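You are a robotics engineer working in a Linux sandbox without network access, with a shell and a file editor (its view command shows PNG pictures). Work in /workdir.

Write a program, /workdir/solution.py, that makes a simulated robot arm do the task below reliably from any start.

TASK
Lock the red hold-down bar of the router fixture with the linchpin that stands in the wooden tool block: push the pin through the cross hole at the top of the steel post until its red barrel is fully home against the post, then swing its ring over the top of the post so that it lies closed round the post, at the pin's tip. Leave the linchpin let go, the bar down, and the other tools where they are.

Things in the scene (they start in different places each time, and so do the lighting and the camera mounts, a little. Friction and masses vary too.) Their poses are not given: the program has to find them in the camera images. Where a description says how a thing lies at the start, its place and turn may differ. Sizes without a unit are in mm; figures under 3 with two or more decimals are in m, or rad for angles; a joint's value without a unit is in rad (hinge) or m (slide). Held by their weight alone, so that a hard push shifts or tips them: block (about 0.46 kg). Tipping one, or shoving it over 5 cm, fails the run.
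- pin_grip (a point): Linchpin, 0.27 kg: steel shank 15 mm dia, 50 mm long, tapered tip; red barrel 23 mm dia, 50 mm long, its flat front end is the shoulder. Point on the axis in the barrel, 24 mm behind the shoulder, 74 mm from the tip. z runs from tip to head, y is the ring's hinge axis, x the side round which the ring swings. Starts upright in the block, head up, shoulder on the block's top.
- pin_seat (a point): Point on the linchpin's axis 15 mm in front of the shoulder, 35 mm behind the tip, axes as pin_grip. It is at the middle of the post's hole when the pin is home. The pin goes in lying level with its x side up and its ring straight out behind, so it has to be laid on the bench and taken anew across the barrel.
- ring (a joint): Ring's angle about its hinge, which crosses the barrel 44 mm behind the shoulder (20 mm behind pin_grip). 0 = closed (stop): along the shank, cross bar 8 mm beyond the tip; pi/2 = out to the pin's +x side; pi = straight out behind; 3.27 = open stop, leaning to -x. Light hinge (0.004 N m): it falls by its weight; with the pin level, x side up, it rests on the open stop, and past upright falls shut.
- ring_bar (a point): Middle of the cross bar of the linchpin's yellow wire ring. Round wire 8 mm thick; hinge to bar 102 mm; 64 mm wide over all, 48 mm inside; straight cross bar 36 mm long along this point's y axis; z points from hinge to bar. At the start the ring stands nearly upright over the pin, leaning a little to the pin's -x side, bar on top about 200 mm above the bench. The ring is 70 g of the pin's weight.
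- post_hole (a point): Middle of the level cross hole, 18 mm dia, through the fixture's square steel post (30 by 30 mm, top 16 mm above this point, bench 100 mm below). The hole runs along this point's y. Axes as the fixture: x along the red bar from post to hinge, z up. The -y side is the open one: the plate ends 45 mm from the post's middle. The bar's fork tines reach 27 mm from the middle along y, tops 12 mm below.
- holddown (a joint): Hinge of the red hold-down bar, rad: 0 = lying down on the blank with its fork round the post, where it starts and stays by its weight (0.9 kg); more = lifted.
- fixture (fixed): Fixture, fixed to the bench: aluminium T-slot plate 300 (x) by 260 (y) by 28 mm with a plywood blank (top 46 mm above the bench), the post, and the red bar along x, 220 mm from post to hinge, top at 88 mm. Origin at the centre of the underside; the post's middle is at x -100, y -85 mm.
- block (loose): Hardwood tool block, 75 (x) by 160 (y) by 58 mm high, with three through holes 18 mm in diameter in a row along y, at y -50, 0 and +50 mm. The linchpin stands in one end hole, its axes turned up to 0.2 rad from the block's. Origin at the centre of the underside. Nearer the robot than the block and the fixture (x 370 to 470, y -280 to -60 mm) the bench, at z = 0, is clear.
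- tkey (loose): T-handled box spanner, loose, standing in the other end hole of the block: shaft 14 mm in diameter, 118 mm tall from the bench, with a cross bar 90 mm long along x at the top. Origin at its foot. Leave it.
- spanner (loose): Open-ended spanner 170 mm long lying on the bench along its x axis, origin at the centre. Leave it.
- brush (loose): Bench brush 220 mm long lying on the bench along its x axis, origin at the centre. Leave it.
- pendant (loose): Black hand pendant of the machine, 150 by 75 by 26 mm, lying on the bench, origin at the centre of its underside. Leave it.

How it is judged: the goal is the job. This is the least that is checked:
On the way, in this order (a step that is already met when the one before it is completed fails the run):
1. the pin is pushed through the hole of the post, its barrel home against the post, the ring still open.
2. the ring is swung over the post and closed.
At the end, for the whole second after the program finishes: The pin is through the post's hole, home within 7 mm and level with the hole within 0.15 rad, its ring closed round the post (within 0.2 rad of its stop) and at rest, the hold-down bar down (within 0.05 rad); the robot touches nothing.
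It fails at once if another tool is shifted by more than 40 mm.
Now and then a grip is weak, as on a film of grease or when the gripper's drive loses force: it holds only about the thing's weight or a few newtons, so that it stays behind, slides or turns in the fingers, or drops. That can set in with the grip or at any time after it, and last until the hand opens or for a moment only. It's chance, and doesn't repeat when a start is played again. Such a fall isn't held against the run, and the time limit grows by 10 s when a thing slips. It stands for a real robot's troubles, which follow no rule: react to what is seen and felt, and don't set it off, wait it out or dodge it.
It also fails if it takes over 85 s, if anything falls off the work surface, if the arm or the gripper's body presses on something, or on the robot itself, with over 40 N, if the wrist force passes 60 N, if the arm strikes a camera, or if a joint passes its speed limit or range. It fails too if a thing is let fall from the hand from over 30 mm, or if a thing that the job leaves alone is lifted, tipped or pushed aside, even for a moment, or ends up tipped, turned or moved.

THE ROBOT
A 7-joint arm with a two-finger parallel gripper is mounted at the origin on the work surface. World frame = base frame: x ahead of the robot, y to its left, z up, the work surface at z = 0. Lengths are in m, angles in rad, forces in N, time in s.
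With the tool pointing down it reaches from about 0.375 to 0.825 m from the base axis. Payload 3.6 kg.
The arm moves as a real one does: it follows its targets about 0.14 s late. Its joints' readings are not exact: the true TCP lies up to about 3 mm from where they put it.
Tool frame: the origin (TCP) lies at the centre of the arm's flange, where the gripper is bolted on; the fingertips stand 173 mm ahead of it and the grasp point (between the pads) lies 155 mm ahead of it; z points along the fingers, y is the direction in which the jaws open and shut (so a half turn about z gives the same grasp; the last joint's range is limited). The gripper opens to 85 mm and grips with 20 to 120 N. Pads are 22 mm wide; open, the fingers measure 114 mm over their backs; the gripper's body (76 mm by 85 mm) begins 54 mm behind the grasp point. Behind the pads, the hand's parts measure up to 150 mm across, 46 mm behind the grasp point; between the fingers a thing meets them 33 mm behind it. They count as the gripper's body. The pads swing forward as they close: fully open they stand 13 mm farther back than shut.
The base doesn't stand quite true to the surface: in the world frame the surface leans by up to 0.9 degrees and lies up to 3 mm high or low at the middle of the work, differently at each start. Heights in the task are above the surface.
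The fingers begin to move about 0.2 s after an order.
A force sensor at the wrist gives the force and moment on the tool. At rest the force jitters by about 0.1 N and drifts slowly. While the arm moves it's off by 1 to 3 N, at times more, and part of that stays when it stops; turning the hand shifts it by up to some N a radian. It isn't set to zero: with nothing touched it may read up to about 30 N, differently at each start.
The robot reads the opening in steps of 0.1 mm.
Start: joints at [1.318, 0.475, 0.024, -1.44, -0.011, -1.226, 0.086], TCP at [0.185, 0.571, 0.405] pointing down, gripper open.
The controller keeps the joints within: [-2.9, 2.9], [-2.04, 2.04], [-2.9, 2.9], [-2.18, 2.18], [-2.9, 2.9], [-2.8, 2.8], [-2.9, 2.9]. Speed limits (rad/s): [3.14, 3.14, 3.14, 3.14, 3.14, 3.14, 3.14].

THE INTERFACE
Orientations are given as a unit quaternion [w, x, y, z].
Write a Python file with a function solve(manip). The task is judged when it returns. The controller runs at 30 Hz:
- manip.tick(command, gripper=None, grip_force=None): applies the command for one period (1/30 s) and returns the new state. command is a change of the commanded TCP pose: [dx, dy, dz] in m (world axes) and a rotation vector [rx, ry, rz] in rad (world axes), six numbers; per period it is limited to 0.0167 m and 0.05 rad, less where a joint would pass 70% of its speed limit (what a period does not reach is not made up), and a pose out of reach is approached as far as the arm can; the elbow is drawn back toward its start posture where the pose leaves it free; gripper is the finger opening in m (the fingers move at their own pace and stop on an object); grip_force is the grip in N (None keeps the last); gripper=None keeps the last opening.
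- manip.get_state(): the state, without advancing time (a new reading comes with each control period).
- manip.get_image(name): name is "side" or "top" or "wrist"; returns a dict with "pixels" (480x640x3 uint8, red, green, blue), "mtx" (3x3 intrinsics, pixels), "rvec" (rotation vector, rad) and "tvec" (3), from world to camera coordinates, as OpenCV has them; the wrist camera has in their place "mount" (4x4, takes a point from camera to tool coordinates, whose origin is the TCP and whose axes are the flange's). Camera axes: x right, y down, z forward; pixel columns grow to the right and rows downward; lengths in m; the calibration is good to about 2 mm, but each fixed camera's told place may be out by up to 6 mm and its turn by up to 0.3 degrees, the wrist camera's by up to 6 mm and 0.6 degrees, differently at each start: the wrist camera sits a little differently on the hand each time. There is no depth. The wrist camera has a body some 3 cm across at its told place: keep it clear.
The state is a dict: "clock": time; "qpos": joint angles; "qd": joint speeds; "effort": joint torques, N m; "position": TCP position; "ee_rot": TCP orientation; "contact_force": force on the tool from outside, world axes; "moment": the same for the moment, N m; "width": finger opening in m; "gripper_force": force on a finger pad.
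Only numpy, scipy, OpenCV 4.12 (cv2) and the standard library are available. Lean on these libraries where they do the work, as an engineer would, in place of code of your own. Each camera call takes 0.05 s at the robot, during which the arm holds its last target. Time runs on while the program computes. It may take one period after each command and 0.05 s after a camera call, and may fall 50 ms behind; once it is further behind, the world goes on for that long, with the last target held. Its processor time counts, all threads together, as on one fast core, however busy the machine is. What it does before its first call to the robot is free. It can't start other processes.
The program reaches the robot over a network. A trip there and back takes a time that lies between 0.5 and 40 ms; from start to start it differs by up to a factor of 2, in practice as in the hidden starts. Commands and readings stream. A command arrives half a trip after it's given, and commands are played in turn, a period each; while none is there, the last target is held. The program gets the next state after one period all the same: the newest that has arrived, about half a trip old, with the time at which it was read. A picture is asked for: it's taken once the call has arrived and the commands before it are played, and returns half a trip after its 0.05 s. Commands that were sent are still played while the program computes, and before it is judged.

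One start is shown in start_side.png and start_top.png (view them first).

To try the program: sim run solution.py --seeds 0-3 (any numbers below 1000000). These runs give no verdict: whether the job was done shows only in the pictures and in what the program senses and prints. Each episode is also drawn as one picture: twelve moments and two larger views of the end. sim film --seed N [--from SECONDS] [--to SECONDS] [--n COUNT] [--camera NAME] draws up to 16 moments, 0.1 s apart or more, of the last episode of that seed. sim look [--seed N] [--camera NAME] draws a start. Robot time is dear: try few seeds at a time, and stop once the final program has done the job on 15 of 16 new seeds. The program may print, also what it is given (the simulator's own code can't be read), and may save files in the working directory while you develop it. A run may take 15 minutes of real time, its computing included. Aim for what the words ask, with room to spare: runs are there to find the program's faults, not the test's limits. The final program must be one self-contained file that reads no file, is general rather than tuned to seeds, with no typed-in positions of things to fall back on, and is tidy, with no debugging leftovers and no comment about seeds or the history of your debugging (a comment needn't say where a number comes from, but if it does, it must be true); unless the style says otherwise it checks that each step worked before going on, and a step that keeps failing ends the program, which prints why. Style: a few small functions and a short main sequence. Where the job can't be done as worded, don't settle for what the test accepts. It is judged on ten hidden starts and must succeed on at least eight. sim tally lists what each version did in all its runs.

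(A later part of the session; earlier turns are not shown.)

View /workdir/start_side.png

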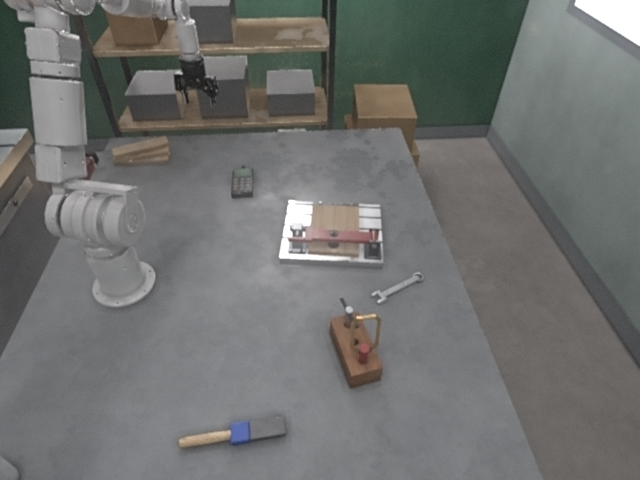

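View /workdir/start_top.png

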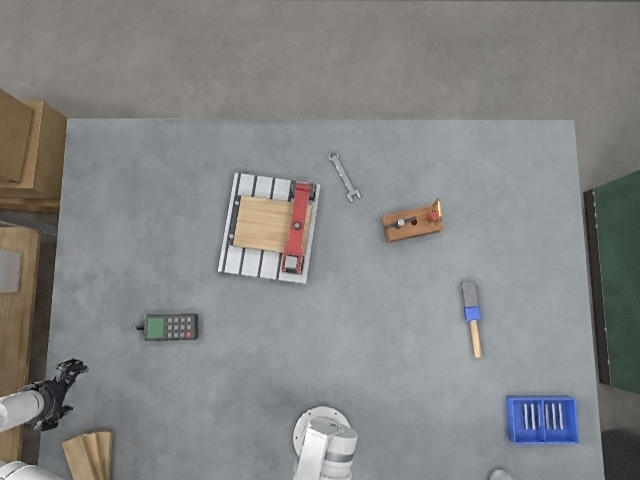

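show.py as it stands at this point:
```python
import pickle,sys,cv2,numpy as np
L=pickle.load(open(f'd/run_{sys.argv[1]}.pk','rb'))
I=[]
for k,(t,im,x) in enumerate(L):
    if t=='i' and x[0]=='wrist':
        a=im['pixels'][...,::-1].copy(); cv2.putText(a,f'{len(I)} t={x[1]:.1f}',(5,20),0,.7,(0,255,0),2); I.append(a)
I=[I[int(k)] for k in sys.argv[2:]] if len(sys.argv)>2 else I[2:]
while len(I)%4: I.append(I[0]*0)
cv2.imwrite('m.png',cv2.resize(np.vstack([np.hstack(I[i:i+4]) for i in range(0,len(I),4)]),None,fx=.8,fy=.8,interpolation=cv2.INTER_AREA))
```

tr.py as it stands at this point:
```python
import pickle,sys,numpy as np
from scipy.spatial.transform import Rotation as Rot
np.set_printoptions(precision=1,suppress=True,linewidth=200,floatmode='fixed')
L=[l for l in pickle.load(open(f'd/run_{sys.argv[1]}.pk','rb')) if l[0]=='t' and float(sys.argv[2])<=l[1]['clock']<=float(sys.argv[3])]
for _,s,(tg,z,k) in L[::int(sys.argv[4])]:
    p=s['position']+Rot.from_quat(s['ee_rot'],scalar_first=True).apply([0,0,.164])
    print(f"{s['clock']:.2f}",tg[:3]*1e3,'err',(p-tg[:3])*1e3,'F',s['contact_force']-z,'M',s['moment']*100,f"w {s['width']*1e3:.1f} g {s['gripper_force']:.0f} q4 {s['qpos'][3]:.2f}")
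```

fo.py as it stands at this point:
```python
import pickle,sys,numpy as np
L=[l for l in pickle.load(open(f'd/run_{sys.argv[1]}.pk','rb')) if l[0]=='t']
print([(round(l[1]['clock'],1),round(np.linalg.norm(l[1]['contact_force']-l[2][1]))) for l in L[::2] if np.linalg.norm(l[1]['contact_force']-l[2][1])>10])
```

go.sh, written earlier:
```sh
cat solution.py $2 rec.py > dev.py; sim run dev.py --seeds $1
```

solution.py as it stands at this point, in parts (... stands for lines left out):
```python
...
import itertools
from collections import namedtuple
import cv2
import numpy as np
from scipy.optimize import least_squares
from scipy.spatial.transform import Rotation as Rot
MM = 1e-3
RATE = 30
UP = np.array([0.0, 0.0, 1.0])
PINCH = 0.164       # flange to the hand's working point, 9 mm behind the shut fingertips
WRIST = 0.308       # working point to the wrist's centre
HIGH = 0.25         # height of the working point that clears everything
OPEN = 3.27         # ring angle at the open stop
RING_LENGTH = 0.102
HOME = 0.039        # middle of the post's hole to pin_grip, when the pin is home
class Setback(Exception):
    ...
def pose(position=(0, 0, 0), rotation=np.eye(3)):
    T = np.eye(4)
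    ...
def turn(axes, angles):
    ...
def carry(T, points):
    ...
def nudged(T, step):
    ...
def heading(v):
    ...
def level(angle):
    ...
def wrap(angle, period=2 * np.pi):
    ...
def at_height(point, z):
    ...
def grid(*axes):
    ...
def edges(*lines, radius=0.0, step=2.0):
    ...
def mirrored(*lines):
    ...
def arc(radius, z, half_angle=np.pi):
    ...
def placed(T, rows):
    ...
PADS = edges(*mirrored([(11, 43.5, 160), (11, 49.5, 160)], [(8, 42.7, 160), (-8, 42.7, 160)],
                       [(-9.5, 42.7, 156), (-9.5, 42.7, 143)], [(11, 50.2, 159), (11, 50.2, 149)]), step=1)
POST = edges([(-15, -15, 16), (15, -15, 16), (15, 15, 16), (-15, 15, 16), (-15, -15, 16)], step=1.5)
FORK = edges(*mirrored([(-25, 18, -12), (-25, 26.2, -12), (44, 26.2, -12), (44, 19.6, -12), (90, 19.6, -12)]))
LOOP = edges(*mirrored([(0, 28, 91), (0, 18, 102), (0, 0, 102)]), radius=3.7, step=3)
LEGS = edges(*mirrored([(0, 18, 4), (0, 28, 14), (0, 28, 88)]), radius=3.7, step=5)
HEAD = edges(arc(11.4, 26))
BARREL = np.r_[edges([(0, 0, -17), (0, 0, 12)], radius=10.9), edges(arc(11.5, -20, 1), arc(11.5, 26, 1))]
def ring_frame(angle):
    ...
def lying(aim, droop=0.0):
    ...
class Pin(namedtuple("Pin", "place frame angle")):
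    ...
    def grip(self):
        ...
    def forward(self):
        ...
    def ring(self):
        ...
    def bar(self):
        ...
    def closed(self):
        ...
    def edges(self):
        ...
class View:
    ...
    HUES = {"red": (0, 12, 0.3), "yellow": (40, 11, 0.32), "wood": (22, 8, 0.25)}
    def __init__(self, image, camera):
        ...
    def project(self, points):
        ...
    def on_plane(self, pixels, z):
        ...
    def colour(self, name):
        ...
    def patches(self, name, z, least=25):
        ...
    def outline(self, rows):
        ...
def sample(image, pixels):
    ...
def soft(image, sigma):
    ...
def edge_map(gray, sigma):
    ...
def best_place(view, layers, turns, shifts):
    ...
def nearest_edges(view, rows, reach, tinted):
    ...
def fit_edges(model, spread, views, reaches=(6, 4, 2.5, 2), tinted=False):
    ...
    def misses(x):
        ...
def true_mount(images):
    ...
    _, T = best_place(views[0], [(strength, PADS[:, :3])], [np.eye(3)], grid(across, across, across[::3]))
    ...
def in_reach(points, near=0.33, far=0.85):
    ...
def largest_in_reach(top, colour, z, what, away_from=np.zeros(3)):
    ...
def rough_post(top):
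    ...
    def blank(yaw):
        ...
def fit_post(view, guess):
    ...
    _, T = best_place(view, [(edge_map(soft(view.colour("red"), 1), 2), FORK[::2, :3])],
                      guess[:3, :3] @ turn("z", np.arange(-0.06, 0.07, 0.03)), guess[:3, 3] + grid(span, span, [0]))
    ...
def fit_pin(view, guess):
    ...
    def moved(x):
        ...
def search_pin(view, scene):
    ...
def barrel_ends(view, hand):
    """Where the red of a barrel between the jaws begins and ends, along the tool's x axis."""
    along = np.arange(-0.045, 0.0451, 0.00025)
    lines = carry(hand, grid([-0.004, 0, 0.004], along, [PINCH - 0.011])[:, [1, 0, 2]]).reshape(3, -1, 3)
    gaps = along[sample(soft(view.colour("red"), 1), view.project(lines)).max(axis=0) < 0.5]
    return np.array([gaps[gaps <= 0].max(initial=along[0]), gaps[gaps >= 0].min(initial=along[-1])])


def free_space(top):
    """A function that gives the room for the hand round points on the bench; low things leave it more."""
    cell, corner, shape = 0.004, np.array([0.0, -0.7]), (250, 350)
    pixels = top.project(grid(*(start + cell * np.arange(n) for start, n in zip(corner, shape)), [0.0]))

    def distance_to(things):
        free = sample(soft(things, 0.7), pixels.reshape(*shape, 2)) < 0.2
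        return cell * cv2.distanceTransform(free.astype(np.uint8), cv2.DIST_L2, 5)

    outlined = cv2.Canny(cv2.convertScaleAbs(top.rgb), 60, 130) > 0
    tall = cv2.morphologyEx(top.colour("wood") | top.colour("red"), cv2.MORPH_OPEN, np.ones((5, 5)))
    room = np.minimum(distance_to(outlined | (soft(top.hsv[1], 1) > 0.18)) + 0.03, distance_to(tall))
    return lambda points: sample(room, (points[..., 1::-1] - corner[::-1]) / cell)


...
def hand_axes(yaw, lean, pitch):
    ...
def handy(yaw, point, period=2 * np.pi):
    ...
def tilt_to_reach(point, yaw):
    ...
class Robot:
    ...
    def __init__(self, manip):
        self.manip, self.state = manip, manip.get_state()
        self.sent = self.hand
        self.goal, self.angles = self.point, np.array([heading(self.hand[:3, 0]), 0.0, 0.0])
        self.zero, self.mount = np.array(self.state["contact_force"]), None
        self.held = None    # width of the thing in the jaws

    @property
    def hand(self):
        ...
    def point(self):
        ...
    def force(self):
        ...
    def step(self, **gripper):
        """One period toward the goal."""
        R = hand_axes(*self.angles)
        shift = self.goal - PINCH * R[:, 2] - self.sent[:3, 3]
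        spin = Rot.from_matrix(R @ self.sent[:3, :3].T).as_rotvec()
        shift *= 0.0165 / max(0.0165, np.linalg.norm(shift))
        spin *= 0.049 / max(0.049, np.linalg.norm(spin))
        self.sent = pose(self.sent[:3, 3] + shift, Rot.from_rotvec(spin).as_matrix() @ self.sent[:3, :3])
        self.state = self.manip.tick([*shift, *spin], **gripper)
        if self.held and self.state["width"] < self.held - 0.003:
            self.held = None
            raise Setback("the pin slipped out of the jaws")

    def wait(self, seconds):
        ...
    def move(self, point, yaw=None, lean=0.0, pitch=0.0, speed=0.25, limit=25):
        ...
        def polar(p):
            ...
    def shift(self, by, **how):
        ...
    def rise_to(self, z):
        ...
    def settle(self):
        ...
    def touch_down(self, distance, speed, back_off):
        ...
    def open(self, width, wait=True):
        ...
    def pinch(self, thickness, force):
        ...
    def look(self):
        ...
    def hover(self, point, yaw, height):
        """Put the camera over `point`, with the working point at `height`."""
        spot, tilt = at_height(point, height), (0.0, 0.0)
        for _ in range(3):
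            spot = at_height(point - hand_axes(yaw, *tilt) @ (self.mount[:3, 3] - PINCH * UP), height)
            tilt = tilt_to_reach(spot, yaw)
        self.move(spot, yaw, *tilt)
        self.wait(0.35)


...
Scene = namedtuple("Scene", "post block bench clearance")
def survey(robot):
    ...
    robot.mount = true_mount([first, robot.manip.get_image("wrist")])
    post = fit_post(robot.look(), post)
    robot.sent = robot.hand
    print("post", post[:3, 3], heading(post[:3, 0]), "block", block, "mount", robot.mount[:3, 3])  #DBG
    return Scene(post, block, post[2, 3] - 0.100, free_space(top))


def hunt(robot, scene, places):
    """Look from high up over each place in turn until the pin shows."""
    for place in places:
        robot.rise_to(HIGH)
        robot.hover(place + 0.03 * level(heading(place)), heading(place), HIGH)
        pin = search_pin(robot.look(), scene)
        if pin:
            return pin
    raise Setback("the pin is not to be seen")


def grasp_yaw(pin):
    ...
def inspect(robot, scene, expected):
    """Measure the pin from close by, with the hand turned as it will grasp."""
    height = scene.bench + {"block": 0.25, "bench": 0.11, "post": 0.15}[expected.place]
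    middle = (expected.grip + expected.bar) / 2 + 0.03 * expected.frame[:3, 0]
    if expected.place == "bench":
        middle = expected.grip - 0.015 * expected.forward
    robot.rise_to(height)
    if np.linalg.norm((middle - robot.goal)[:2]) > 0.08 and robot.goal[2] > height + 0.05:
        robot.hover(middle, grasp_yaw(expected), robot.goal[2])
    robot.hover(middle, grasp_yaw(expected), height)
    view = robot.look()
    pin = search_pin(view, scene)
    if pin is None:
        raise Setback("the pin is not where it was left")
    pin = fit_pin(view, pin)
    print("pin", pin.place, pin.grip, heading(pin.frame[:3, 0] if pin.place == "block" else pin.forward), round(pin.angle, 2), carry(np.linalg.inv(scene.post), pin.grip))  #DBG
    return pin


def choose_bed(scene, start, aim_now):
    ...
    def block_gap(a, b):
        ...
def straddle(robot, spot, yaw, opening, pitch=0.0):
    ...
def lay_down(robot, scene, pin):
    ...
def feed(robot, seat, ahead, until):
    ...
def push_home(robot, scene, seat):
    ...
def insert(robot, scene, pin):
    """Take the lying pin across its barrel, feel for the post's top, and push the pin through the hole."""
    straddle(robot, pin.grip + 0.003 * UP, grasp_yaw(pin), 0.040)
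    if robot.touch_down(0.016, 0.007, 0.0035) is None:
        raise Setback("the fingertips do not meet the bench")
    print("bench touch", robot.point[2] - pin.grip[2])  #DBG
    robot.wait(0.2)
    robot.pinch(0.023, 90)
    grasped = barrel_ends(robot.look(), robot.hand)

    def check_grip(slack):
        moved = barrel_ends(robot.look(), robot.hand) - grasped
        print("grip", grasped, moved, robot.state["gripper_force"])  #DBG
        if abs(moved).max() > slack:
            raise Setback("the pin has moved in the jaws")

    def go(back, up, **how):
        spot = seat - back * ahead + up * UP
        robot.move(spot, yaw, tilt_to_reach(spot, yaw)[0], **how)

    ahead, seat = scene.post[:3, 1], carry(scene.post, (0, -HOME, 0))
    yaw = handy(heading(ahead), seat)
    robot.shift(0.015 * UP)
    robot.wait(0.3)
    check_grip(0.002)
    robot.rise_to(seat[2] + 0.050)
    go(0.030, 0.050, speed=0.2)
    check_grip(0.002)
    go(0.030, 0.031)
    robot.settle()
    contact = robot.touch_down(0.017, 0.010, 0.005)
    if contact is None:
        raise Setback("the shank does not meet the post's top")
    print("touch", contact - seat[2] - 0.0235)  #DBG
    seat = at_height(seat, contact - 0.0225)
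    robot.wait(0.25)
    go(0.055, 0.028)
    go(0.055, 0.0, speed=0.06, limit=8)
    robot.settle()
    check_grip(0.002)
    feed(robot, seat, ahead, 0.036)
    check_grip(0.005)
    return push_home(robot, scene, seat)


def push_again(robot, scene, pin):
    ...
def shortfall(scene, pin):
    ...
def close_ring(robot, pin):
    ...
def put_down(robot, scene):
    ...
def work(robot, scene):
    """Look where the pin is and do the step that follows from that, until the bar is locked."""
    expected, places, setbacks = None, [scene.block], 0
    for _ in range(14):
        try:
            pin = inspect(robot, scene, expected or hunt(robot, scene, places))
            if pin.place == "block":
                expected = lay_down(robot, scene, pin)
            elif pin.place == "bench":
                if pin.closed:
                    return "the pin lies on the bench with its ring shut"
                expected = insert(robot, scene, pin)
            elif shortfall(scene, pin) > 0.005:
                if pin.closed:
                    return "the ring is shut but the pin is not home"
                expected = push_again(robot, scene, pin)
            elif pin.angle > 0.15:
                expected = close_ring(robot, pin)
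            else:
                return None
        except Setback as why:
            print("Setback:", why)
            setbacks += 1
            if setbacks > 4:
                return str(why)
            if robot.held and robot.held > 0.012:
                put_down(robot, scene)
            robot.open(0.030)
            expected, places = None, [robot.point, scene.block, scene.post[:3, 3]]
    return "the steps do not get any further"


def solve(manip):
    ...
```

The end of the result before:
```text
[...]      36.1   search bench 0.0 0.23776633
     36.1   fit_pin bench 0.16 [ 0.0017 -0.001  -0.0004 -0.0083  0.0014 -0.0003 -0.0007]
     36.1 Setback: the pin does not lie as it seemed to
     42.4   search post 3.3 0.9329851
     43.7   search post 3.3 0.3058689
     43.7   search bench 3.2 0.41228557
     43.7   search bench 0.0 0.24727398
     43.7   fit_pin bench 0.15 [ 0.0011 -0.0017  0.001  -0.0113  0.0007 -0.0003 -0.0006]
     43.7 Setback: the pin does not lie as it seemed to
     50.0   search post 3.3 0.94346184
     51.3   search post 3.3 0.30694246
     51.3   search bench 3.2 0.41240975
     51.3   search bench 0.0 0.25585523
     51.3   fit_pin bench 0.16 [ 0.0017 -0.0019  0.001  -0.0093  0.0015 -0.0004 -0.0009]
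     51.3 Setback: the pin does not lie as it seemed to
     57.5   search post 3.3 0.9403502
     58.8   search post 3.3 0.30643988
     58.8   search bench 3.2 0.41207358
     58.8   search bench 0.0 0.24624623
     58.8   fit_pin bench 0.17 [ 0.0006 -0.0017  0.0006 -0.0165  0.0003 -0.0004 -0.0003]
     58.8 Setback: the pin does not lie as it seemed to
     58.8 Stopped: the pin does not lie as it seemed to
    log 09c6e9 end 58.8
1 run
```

```bash
cd /workdir; python3 show.py 09c6e9 6 7 13 14 15 16 17 18;  sim film --seed 18 --from 11.8 --to 13.2 --n 12 --camera side; python3 tr.py 09c6e9 33 36.2 8
```

View /workdir/m.png

```text
picture: /workdir/pics/part_2_18.png
33.02 [388.8  99.2  99.6] err [-1.3 -4.9  0.1] F [-2.8 -6.2  0.0] M [-105.4   50.8   33.9] w 20.0 g 88 q4 -2.11
33.29 [387.0  92.3  99.7] err [ 1.5  1.6 -0.4] F [-0.6 -3.9  0.1] M [-68.4  11.8  28.0] w 22.5 g 12 q4 -2.11
33.56 [387.0  92.3 100.5] err [ 1.6  1.4 -1.3] F [0.6 0.3 2.5] M [-2.3  2.7 27.5] w 40.0 g 0 q4 -2.12
33.83 [387.0  92.3 142.9] err [ -3.2  -1.1 -30.7] F [ 0.4 -0.1  1.9] M [-3.8  4.8 28.4] w 40.0 g 0 q4 -2.11
34.09 [384.4  90.8 150.3] err [ 1.4  0.9 -3.5] F [ 0.1 -0.2  3.1] M [-3.2  2.9 28.0] w 40.0 g 0 q4 -2.07
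34.36 [370.2  82.8 150.3] err [11.3  5.9  0.7] F [0.0 0.0 2.5] M [-1.0  3.3 30.8] w 40.0 g 0 q4 -2.08
34.62 [346.1  70.1 150.3] err [18.0  9.2  0.7] F [1.5 0.1 1.8] M [ 3.7  2.2 36.1] w 40.0 g 0 q4 -2.11
34.89 [316.8  56.2 150.3] err [21.3 10.6  1.9] F [ 1.1 -0.1  2.4] M [ 8.1  0.6 40.6] w 40.0 g 0 q4 -2.14
35.16 [288.2  44.2 150.3] err [17.9  9.5  0.9] F [0.8 0.4 1.4] M [12.1 -5.5 41.7] w 40.0 g 0 q4 -2.14
35.42 [266.3  36.1 150.3] err [13.1  7.2  0.8] F [1.8 0.0 2.0] M [ 13.8 -13.2  37.9] w 40.0 g 0 q4 -2.12
35.69 [256.0  32.6 150.3] err [5.5 3.1 0.8] F [0.9 0.2 1.9] M [ 10.2 -19.6  31.6] w 40.0 g 0 q4 -2.11
35.96 [255.6  32.4 150.3] err [0.3 0.3 0.2] F [1.9 0.5 2.1] M [  9.8 -21.9  29.8] w 40.0 g 0 q4 -2.10
```

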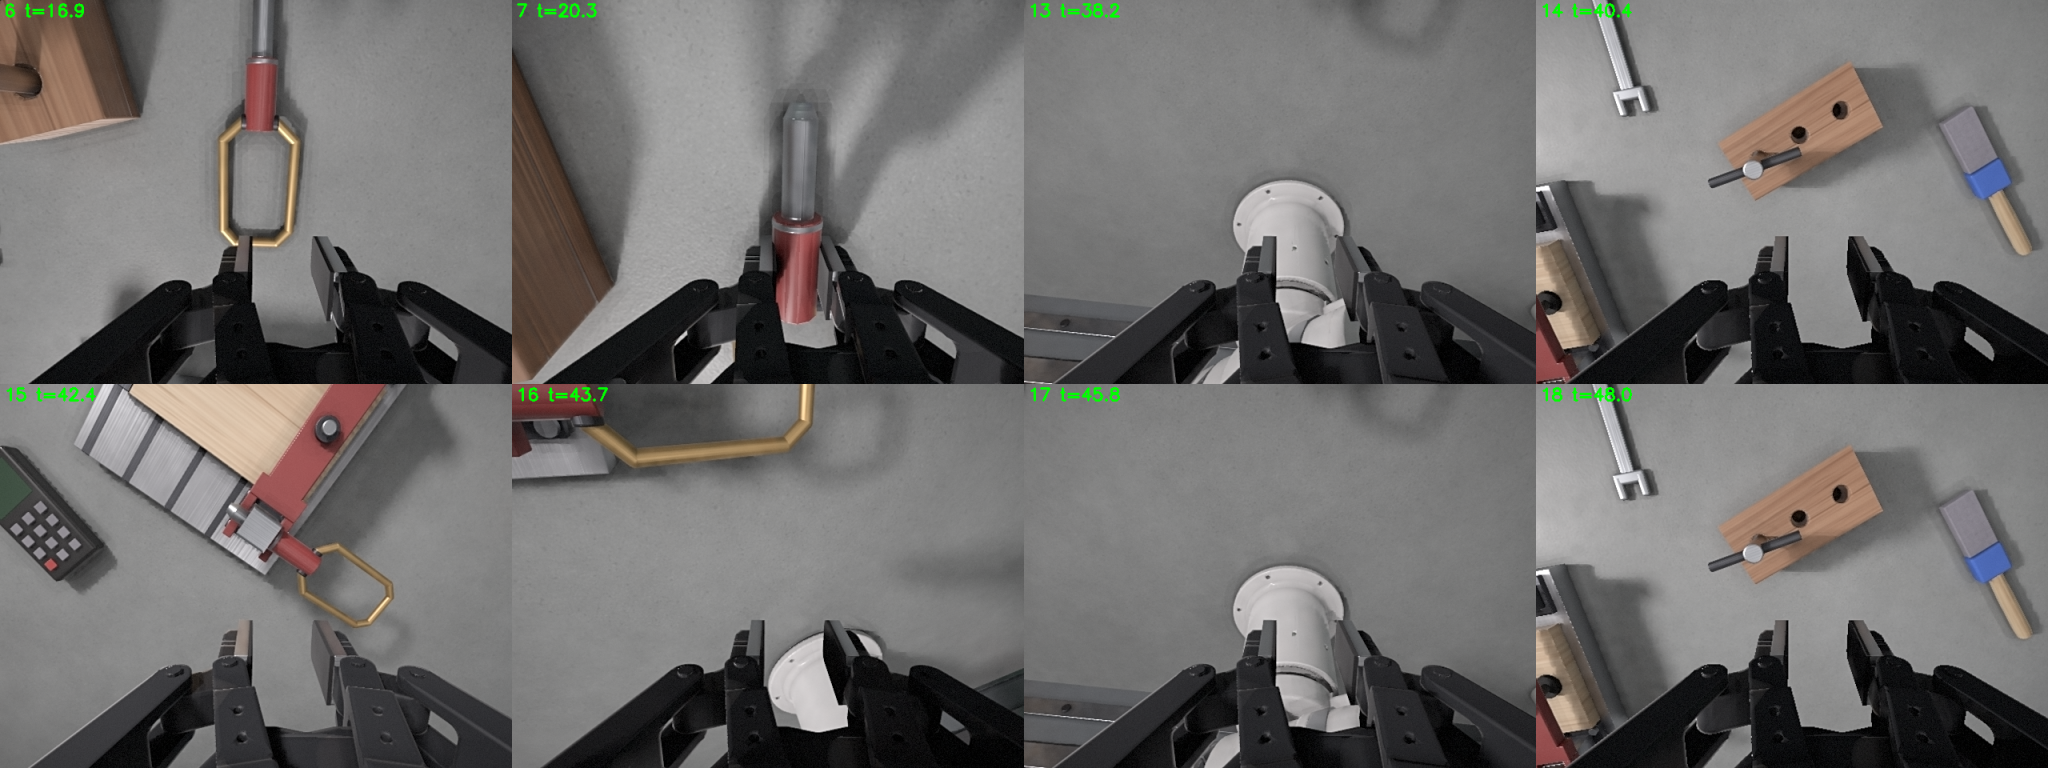

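```bash
cd /workdir; python3 - <<'E'
s=open('solution.py').read()
def R(a,b):
    global s
    assert s.count(a)==1,(s.count(a),a)
    s=s.replace(a,b)
R('''        """Put the camera over `point`, with the working point at `height`."""
        spot, tilt = at_height(point, height), (0.0, 0.0)
        for _ in range(3):
            spot = at_height(point - hand_axes(yaw, *tilt) @ (self.mount[:3, 3] - PINCH * UP), height)
            tilt = tilt_to_reach(spot, yaw)
        self.move(spot, yaw, *tilt)
''','''        """Put the camera over `point`, as seen along the fingers, with the working point at `height`."""
        spot, tilt = at_height(point, height), np.zeros(2)
        for _ in range(6):
            spot = at_height(point - hand_axes(yaw, *tilt) @ at_height(self.mount[:3, 3], height - point[2]), height)
            tilt = (tilt + tilt_to_reach(spot, yaw)) / 2
        self.move(spot, yaw, *tilt)
''')
R('''        self.held = None    # width of the thing in the jaws
''','''        self.held = None        # width of the thing in the jaws
        self.last_held = None   # where the jaws last had it
''')
R('''        if self.held and self.state["width"] < self.held - 0.003:
            self.held = None
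            raise Setback("the pin slipped out of the jaws")
''','''        if self.held:
            self.last_held = self.point
            if self.state["width"] < self.held - 0.003:
                self.held = None
                raise Setback("the pin slipped out of the jaws")
''')
R('''        robot.hover(place + 0.03 * level(heading(place)), heading(place), HIGH)
''','''        robot.hover(at_height(place + 0.03 * level(heading(place)), scene.bench), heading(place), HIGH)
''')
R('''    middle = (expected.grip + expected.bar) / 2 + 0.03 * expected.frame[:3, 0]
    if expected.place == "bench":
        middle = expected.grip - 0.015 * expected.forward
''','''    middle = {"block": expected.grip + 0.025 * expected.frame[:3, 0], "bench": expected.grip - 0.015 * expected.forward,
              "post": (expected.grip + expected.bar) / 2}[expected.place]
''')
R('''            expected, places = None, [robot.point, scene.block, scene.post[:3, 3]]
''','''            expected = None
''')
R("expected, places, setbacks = None, [scene.block], 0","expected, setbacks = None, 0")
R("hunt(robot, scene, places))","hunt(robot, scene))")
R('''def hunt(robot, scene, places):
    """Look from high up over each place in turn until the pin shows."""
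    for place in places:
''','''def hunt(robot, scene):
    """Look from high up over the likely places in turn until the pin shows."""
    places = [scene.block, (scene.block + scene.post[:3, 3]) / 2, scene.post[:3, 3]]
    for place in places if robot.last_held is None else [robot.last_held] + places:
''')
R('''    robot.rise_to(seat[2] + 0.050)
''','''    robot.rise_to(seat[2] + 0.050)
    robot.wait(0.2)
    print("hang", ring_hangs(robot.look(), robot.hand))  #DBG
''')
R('''def free_space(''','''def ring_hangs(view, hand):
    """Whether yellow shows under a barrel between the jaws, as it does when the pin's x side is down."""
    below = carry(hand, grid(np.linspace(-0.04, 0.0, 15), np.linspace(-0.035, 0.035, 25), [PINCH + 0.1]))
    return sample(view.colour("yellow"), view.project(below)[None]).mean()


def free_space(''')
open('solution.py','w').write(s)
E
(echo "WHICH,WHEN=2,3.6"; cat hook.py) > h.py; bash go.sh 18,7 h.py | grep -v "drawn\|search bench 0"
```

```text
seed 18: ran (58.65 s, 0.52 s of it while the program computed)
  peaks (forces smoothed over 0.04 s; joint_speed as a share of its limit): {'wrist_N': 16.72, 'joint_speed': 0.48}
  printed:
      3.2 post [0.3988 0.1325 0.1003] -0.2885991821211726 block [ 0.5409 -0.2745  0.058 ] mount [ 0.0711 -0.0128  0.0352]
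      6.4   search block 3.2 0.41628662
      7.8   search block 3.2 0.9834337
      7.8   fit_pin block 0.78 [ 0.0002 -0.0006 -0.0019  0.0018 -0.0002 -0.0003  0.0293]
      7.8 pin block [ 0.5469 -0.3319  0.0804] -1.4035194096816521 3.27 [ 0.2742 -0.4031 -0.0199]
      7.8 bed 0.48 [ 0.4168 -0.2129  0.0118] -1.8000000000000003
     10.4 pinch 0.0054 59.685264229774475 [-0.2912  0.8136  6.778 ]
     19.1   search bench 3.2 0.9275139
     19.1   fit_pin bench 0.92 [-0.004   0.002   0.0014  0.0057  0.003  -0.0007 -0.0021]
     19.1 pin bench [ 0.4179 -0.1899  0.0078] -1.7974725948277126 3.21 [ 0.1102 -0.3037 -0.0925]
     21.8 bench touch -0.00017187493201209665
     22.6 pinch 0.021330000000000002 44.88276779651642 [ 0.3071 -0.2849 -1.5947]
     23.2 Setback: the pin slipped out of the jaws
     26.2 HOOK drop
     26.5   search bench 3.2 0.85897726
     28.5   search bench 3.2 0.89095175
     28.5   fit_pin bench 0.88 [-0.0042 -0.0007  0.0005  0.0029  0.0025 -0.0001 -0.0018]
     28.5 pin bench [ 0.4162 -0.1888  0.0076] -1.8003172608531937 3.21 [ 0.1082 -0.303  -0.0927]
     31.0 bench touch -8.89329430396029e-05
     31.9 pinch 0.01998 88.1361186504364 [ 0.0329 -0.0744 -2.0874]
     32.5 grip [-0.0257  0.0203] [ 0.0003 -0.0003] 88.20131778717041
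     33.4 hang 0.0
     37.0 grip [-0.0257  0.0203] [-0.0003  0.    ] 88.15804481506348
     39.5 touch -0.0016778741109383585
     41.1 grip [-0.0257  0.0203] [-0.0003  0.    ] 88.23155879974365
     42.4 grip [-0.0257  0.0203] [-0.0003  0.    ] 88.231680393219
     45.1 home True [ 0.0002 -0.      0.0001] [-2.7618 -5.6996 -0.0825]
     48.1   search post 3.3 0.9991855
     48.1   search bench 3.2 0.2077866
     48.1   fit_pin post 0.98 [-0.0013  0.001   0.0003  0.0035 -0.0087 -0.0103  0.0007]
     48.1 pin post [0.389  0.0925 0.097 ] 1.2856417983141968 3.27 [ 0.002  -0.0412 -0.0033]
     50.7 pinch 0.00675 23.178691864013672 [-0.2338  0.3779  0.4186]
     55.2 radius 0.10550894618503168 [-1.2981 -5.0631  0.0584]
     57.1   search post 0.0 0.990662
     57.1   search bench 3.2 0.42731404
     57.1   fit_pin post 0.91 [ 0.0002  0.0011 -0.002  -0.0432  0.0154  0.0261 -0.0445]
     57.1 pin post [0.3888 0.0926 0.0987] 1.2887938439070692 -0.04 [ 0.0018 -0.0411 -0.0017]
     57.1 The pin is home and its ring is closed.
    log 09c6e9 end 57.1
seed 7: ran (59.01 s, 0.38 s of it while the program computed)
  peaks (forces smoothed over 0.04 s; joint_speed as a share of its limit): {'wrist_N': 23.98, 'joint_speed': 0.55}
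  printed:
      2.8 post [0.3736 0.2365 0.1025] -0.1860471576889742 block [ 0.4549 -0.1574  0.058 ] mount [ 0.0677 -0.0097  0.0328]
      6.0   search block 3.2 0.3649543
      6.0   search block 3.2 0.23311312
      7.2   search block 3.2 0.99845815
      7.2   fit_pin block 0.8 [ 0.     -0.0001 -0.0078  0.0002 -0.      0.0283  0.0246]
      7.2 pin block [ 0.4717 -0.2099  0.0766] -1.374854191634143 3.27 [ 0.1789 -0.4205 -0.0258]
      7.2 bed 0.46 [ 0.5838 -0.1228  0.014 ] -1.3500000000000008
      9.7 pinch 0.005535 59.653626680374146 [-0.2982  0.6807  7.6373]
     18.4   search bench 3.2 0.863517
     18.4   fit_pin bench 0.96 [-0.005  -0.0023  0.0013 -0.0315  0.0065 -0.0001 -0.0043]
     18.4 pin bench [ 0.5756 -0.1002  0.0089] -1.3547089178374687 3.21 [ 0.2608 -0.2935 -0.0935]
     20.1 resync [ 0.0001  0.0007 -0.0015]
     22.1 bench touch -0.0011170353444095449
     23.0 pinch 0.021330000000000002 44.142871499061584 [ 0.1559  0.1084 -1.8703]
     23.5 Setback: the pin slipped out of the jaws
     26.6   search bench 3.2 0.74973977
     26.6 HOOK drop
     28.4   search bench 3.2 0.749174
     28.4   fit_pin bench 0.93 [-0.0044 -0.0022  0.0014 -0.0443  0.0054 -0.0007 -0.0039]
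     28.4 pin bench [ 0.5718 -0.0998  0.0096] -1.3674461550730879 3.21 [ 0.257  -0.2938 -0.0929]
     31.8 bench touch -0.0017857901979753382
     32.6 pinch 0.019845 89.08130764961243 [ 0.008   0.057  -2.5031]
     33.2 grip [-0.024   0.0215] [0. 0.] 88.98124694824219
     34.2 hang 0.0
     37.4 grip [-0.024   0.0215] [-0.0005  0.0003] 88.95429611206055
     38.6 resync [-0.0009 -0.0005  0.0013]
     40.0 touch 0.0007544490684274277
     41.7 grip [-0.024   0.0215] [-0.0005  0.0003] 89.01522517204285
     43.0 grip [-0.024   0.0215] [-0.0005  0.0003] 89.01563286781311
     45.4 home True [ 0.001  -0.0001 -0.0001] [-1.9963 -5.9968  0.5721]
     48.4   search post 3.3 0.9708625
     48.4   fit_pin post 0.96 [-0.0013 -0.0021 -0.0003 -0.0364 -0.018   0.0022  0.0011]
     48.4 pin post [0.3682 0.1963 0.0991] 1.3982755429160285 3.27 [ 0.0021 -0.0405 -0.0033]
     51.0 pinch 0.00675 23.202426731586456 [-0.7752 -0.1749  0.1158]
     55.5 radius 0.10408734486471506 [-0.9367 -4.8524 -0.3447]
     57.5   search post 0.0 0.9809474
     57.5   search bench 3.2 0.44095704
     57.5   fit_pin post 0.96 [-0.0002  0.0015 -0.0031 -0.0455  0.0132  0.0532 -0.0391]
     57.5 pin post [0.3675 0.197  0.1004] 1.388896164281083 -0.04 [ 0.0014 -0.0399 -0.002 ]
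     57.5 The pin is home and its ring is closed.
    log 060b40 end 57.5
2 run
```

```bash
cd /workdir; python3 tr.py 09c6e9 21.6 23.4 2; python3 tr.py 060b40 21.9 23.6 2;  python3 fo.py 060b40; python3 show.py 060b40 4 5 7 8
```

View /workdir/m.png

```text
21.62 [ 417.9 -189.9    7.3] err [0.2 0.7 1.2] F [-0.0 -0.1 -0.1] M [ -0.2  -1.6 -33.1] w 40.0 g 0 q4 -2.00
21.68 [ 417.9 -189.9    6.8] err [0.2 0.6 1.1] F [-0.0 -0.3 -0.1] M [ -0.6  -1.4 -33.2] w 40.0 g 0 q4 -2.00
21.75 [ 417.9 -189.9    6.4] err [0.2 0.5 1.3] F [-0.3  0.6  5.1] M [  8.3 -10.4 -32.3] w 40.0 g 3 q4 -2.00
21.82 [ 417.9 -189.9   11.1] err [ 0.2  0.5 -3.6] F [-0.2  0.8 10.8] M [ 19.8 -22.8 -30.2] w 40.0 g 5 q4 -2.00
21.88 [ 417.9 -189.9   11.1] err [ 0.1  0.5 -3.6] F [ 0.4  2.1 10.9] M [ 40.3 -38.5 -28.0] w 40.0 g 5 q4 -2.00
21.95 [ 417.9 -189.9   11.1] err [ 0.1  0.5 -3.4] F [1.6 2.1 1.4] M [ 25.5 -34.5 -30.2] w 40.0 g 1 q4 -2.00
22.02 [ 417.9 -189.9   11.1] err [-0.9  0.1 -3.2] F [ 0.1 -0.6 -0.2] M [ -1.7  -0.7 -33.7] w 40.0 g 0 q4 -2.00
22.08 [ 417.9 -189.9   11.1] err [-1.1 -0.0 -2.7] F [-0.1 -0.1 -0.4] M [ -1.0  -0.9 -33.8] w 40.0 g 0 q4 -2.00
22.15 [ 417.9 -189.9   11.1] err [-0.9 -0.0 -2.0] F [ 0.1 -0.4 -0.2] M [ -0.8  -1.0 -33.9] w 40.0 g 0 q4 -2.00
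22.22 [ 417.9 -189.9   11.1] err [-0.7 -0.1 -1.4] F [-0.1 -0.5  0.0] M [ -1.7  -0.8 -33.3] w 37.5 g 0 q4 -2.00
22.28 [ 417.9 -189.9   11.1] err [-0.4  0.1 -1.0] F [ 0.1 -0.2 -0.5] M [ -0.9  -0.4 -34.3] w 27.9 g 0 q4 -2.00
22.35 [ 417.9 -189.9   11.1] err [-0.3  0.3 -0.4] F [-0.5 -0.8  0.4] M [-10.6   6.7 -34.1] w 20.0 g 89 q4 -2.00
22.42 [ 417.9 -189.9   11.1] err [-0.2  0.4 -0.4] F [-0.3 -0.3 -0.9] M [ -6.4   4.1 -32.5] w 20.0 g 88 q4 -2.00
22.48 [ 417.9 -189.9   11.1] err [-0.1  0.5 -0.4] F [-0.3 -0.9 -1.0] M [ -6.2   1.4 -33.6] w 20.0 g 88 q4 -2.00
22.55 [ 417.9 -189.9   11.1] err [-0.1  0.5 -0.3] F [-0.1 -0.3 -1.9] M [ -4.0  -0.1 -32.9] w 20.0 g 88 q4 -2.00
22.71 [ 417.9 -189.9   11.9] err [-0.1  0.5 -0.9] F [-0.2 -0.3 -1.6] M [  0.2   2.3 -34.3] w 22.4 g 13 q4 -2.00
22.77 [ 417.9 -189.9   17.0] err [-0.1  0.5 -6.0] F [-0.1 -0.3 -1.9] M [  1.3   1.1 -34.5] w 22.4 g 13 q4 -2.00
22.84 [ 417.9 -189.9   23.3] err [ -0.1   0.5 -11.6] F [-0.1 -0.2 -2.2] M [ -0.8  -0.6 -34.2] w 22.4 g 13 q4 -2.00
22.91 [ 417.9 -189.9   26.1] err [ -0.8   0.8 -11.6] F [ 0.5  0.0 -1.9] M [ -0.9  -8.7 -34.5] w 22.4 g 12 q4 -2.00
22.98 [ 417.9 -189.9   26.1] err [-1.9  1.0 -7.1] F [-0.6  0.5 -0.8] M [ -0.6  -2.0 -33.5] w 22.4 g 10 q4 -2.00
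23.04 [ 417.9 -189.9   26.1] err [-1.9  0.9 -3.2] F [0.2 0.4 2.1] M [  0.8   2.0 -34.0] w 21.7 g 5 q4 -2.00
23.11 [ 417.9 -189.9   26.1] err [-1.9  0.7 -1.0] F [-1.0  0.7  7.9] M [  6.7  19.8 -33.6] w 19.4 g 11 q4 -1.99
23.18 [ 417.9 -189.9   26.1] err [-1.2  0.3  0.3] F [-1.4  0.2 13.6] M [  7.7  19.5 -33.5] w 17.7 g 13 q4 -1.99
23.24 [ 417.9 -189.9   26.1] err [-1.1  0.1  0.9] F [-1.6  0.1 14.8] M [  8.6  27.4 -33.3] w 16.6 g 13 q4 -1.99
23.31 [ 417.9 -189.9   26.1] err [-1.0 -0.1  1.2] F [-1.5  0.4 15.8] M [ 12.0  28.5 -32.9] w 16.1 g 13 q4 -1.99
23.38 [ 417.9 -189.9   26.1] err [-1.0 -0.2  1.4] F [-1.4  0.4 16.3] M [ 15.2  28.7 -33.3] w 15.8 g 13 q4 -1.99
21.93 [ 575.6 -100.2    6.6] err [-0.1 -0.5  2.6] F [ 0.3 -0.1 -0.0] M [-31.2  -4.3 -12.1] w 40.0 g 0 q4 -1.68
21.99 [ 575.6 -100.2    6.1] err [-0.2 -0.5  2.6] F [0.0 0.1 0.1] M [-30.9  -4.2 -13.2] w 40.0 g 0 q4 -1.68
22.06 [ 575.6 -100.2    5.6] err [-0.2 -0.5  2.6] F [ 0.2 -0.2  0.1] M [-30.5  -4.2 -12.4] w 40.0 g 0 q4 -1.69
22.12 [ 575.6 -100.2    5.2] err [-0.1 -0.5  2.6] F [-0.1  0.1  3.0] M [-21.5  -5.9 -12.5] w 40.0 g 2 q4 -1.69
22.19 [ 575.6 -100.2   11.3] err [-0.1 -0.5 -3.5] F [-0.3  0.3  4.7] M [-19.2  -6.6 -12.3] w 40.0 g 2 q4 -1.69
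22.26 [ 575.6 -100.2   11.3] err [-0.2 -0.5 -3.5] F [-0.1  0.8  6.7] M [-10.5 -15.3 -11.7] w 40.0 g 3 q4 -1.69
22.32 [ 575.6 -100.2   11.3] err [-0.4 -0.5 -3.3] F [ 0.6 -0.5  0.0] M [-31.1  -7.4 -13.1] w 40.0 g 0 q4 -1.69
22.39 [ 575.6 -100.2   11.3] err [-1.2 -0.4 -2.7] F [-0.2 -0.3  0.1] M [-31.6  -2.3 -12.5] w 40.0 g 0 q4 -1.69
22.46 [ 575.6 -100.2   11.3] err [-1.1 -0.4 -1.8] F [ 0.0 -0.6 -0.0] M [-31.2  -3.9 -13.3] w 40.0 g 0 q4 -1.69
22.52 [ 575.6 -100.2   11.3] err [-0.7 -0.5 -1.0] F [ 0.1 -0.4  0.4] M [-31.5  -4.3 -12.8] w 40.0 g 0 q4 -1.69
22.59 [ 575.6 -100.2   11.3] err [-0.6 -0.5 -0.3] F [ 0.1 -0.1  0.1] M [-31.0  -4.0 -13.8] w 37.5 g 0 q4 -1.69
22.66 [ 575.6 -100.2   11.3] err [-0.5 -0.5  0.2] F [ 0.2 -0.1 -0.2] M [-30.8  -3.8 -12.5] w 27.9 g 0 q4 -1.69
22.73 [ 575.6 -100.2   11.3] err [-0.4 -0.5  0.9] F [ 0.2 -0.5 -1.5] M [-32.8  -0.9 -12.9] w 19.8 g 91 q4 -1.69
22.79 [ 575.6 -100.2   11.3] err [-0.4 -0.4  0.9] F [ 0.1 -0.1 -1.1] M [-33.7  -4.8 -13.0] w 19.8 g 90 q4 -1.69
22.86 [ 575.6 -100.2   11.3] err [-0.4 -0.4  0.9] F [ 0.2 -0.2 -1.5] M [-32.8  -5.1 -13.4] w 19.8 g 90 q4 -1.69
22.93 [ 575.6 -100.2   11.3] err [-0.4 -0.4  0.9] F [ 0.4  0.0 -2.2] M [-31.5  -4.8 -13.3] w 19.8 g 89 q4 -1.69
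23.08 [ 575.6 -100.2   12.1] err [-0.4 -0.4  0.5] F [-0.2 -0.0 -1.2] M [-29.4  -2.0 -13.8] w 22.4 g 13 q4 -1.69
23.15 [ 575.6 -100.2   17.2] err [-0.4 -0.4 -4.5] F [ 0.1 -0.0 -1.2] M [-29.9  -1.7 -14.6] w 22.4 g 13 q4 -1.69
23.22 [ 575.6 -100.2   23.5] err [ -0.4  -0.4 -10.1] F [ 0.1  0.2 -1.6] M [-31.2  -4.8 -14.2] w 22.4 g 13 q4 -1.69
23.28 [ 575.6 -100.2   26.3] err [ -0.8  -0.4 -10.0] F [ 0.2 -0.3 -2.0] M [-30.8 -10.6 -13.7] w 22.4 g 12 q4 -1.69
23.35 [ 575.6 -100.2   26.3] err [-1.7 -0.4 -5.5] F [ 0.3 -0.4  0.3] M [-29.3 -10.9 -13.3] w 22.4 g 8 q4 -1.69
23.42 [ 575.6 -100.2   26.3] err [-1.7 -0.5 -1.5] F [0.1 0.0 3.8] M [-31.4  -0.8 -13.4] w 20.5 g 6 q4 -1.69
23.48 [ 575.6 -100.2   26.3] err [-1.6 -0.8  1.4] F [-1.8  0.3 16.0] M [-30.6  29.6 -13.4] w 16.1 g 13 q4 -1.68
23.55 [ 575.6 -100.2   26.3] err [-0.3 -2.5  4.0] F [-2.0 -0.2 26.9] M [-37.5  35.3 -12.9] w 9.2 g 16 q4 -1.68
[(9.9, 11), (23.5, 16), (23.6, 27), (23.6, 22), (23.7, 21), (23.8, 20), (23.8, 12)]
```

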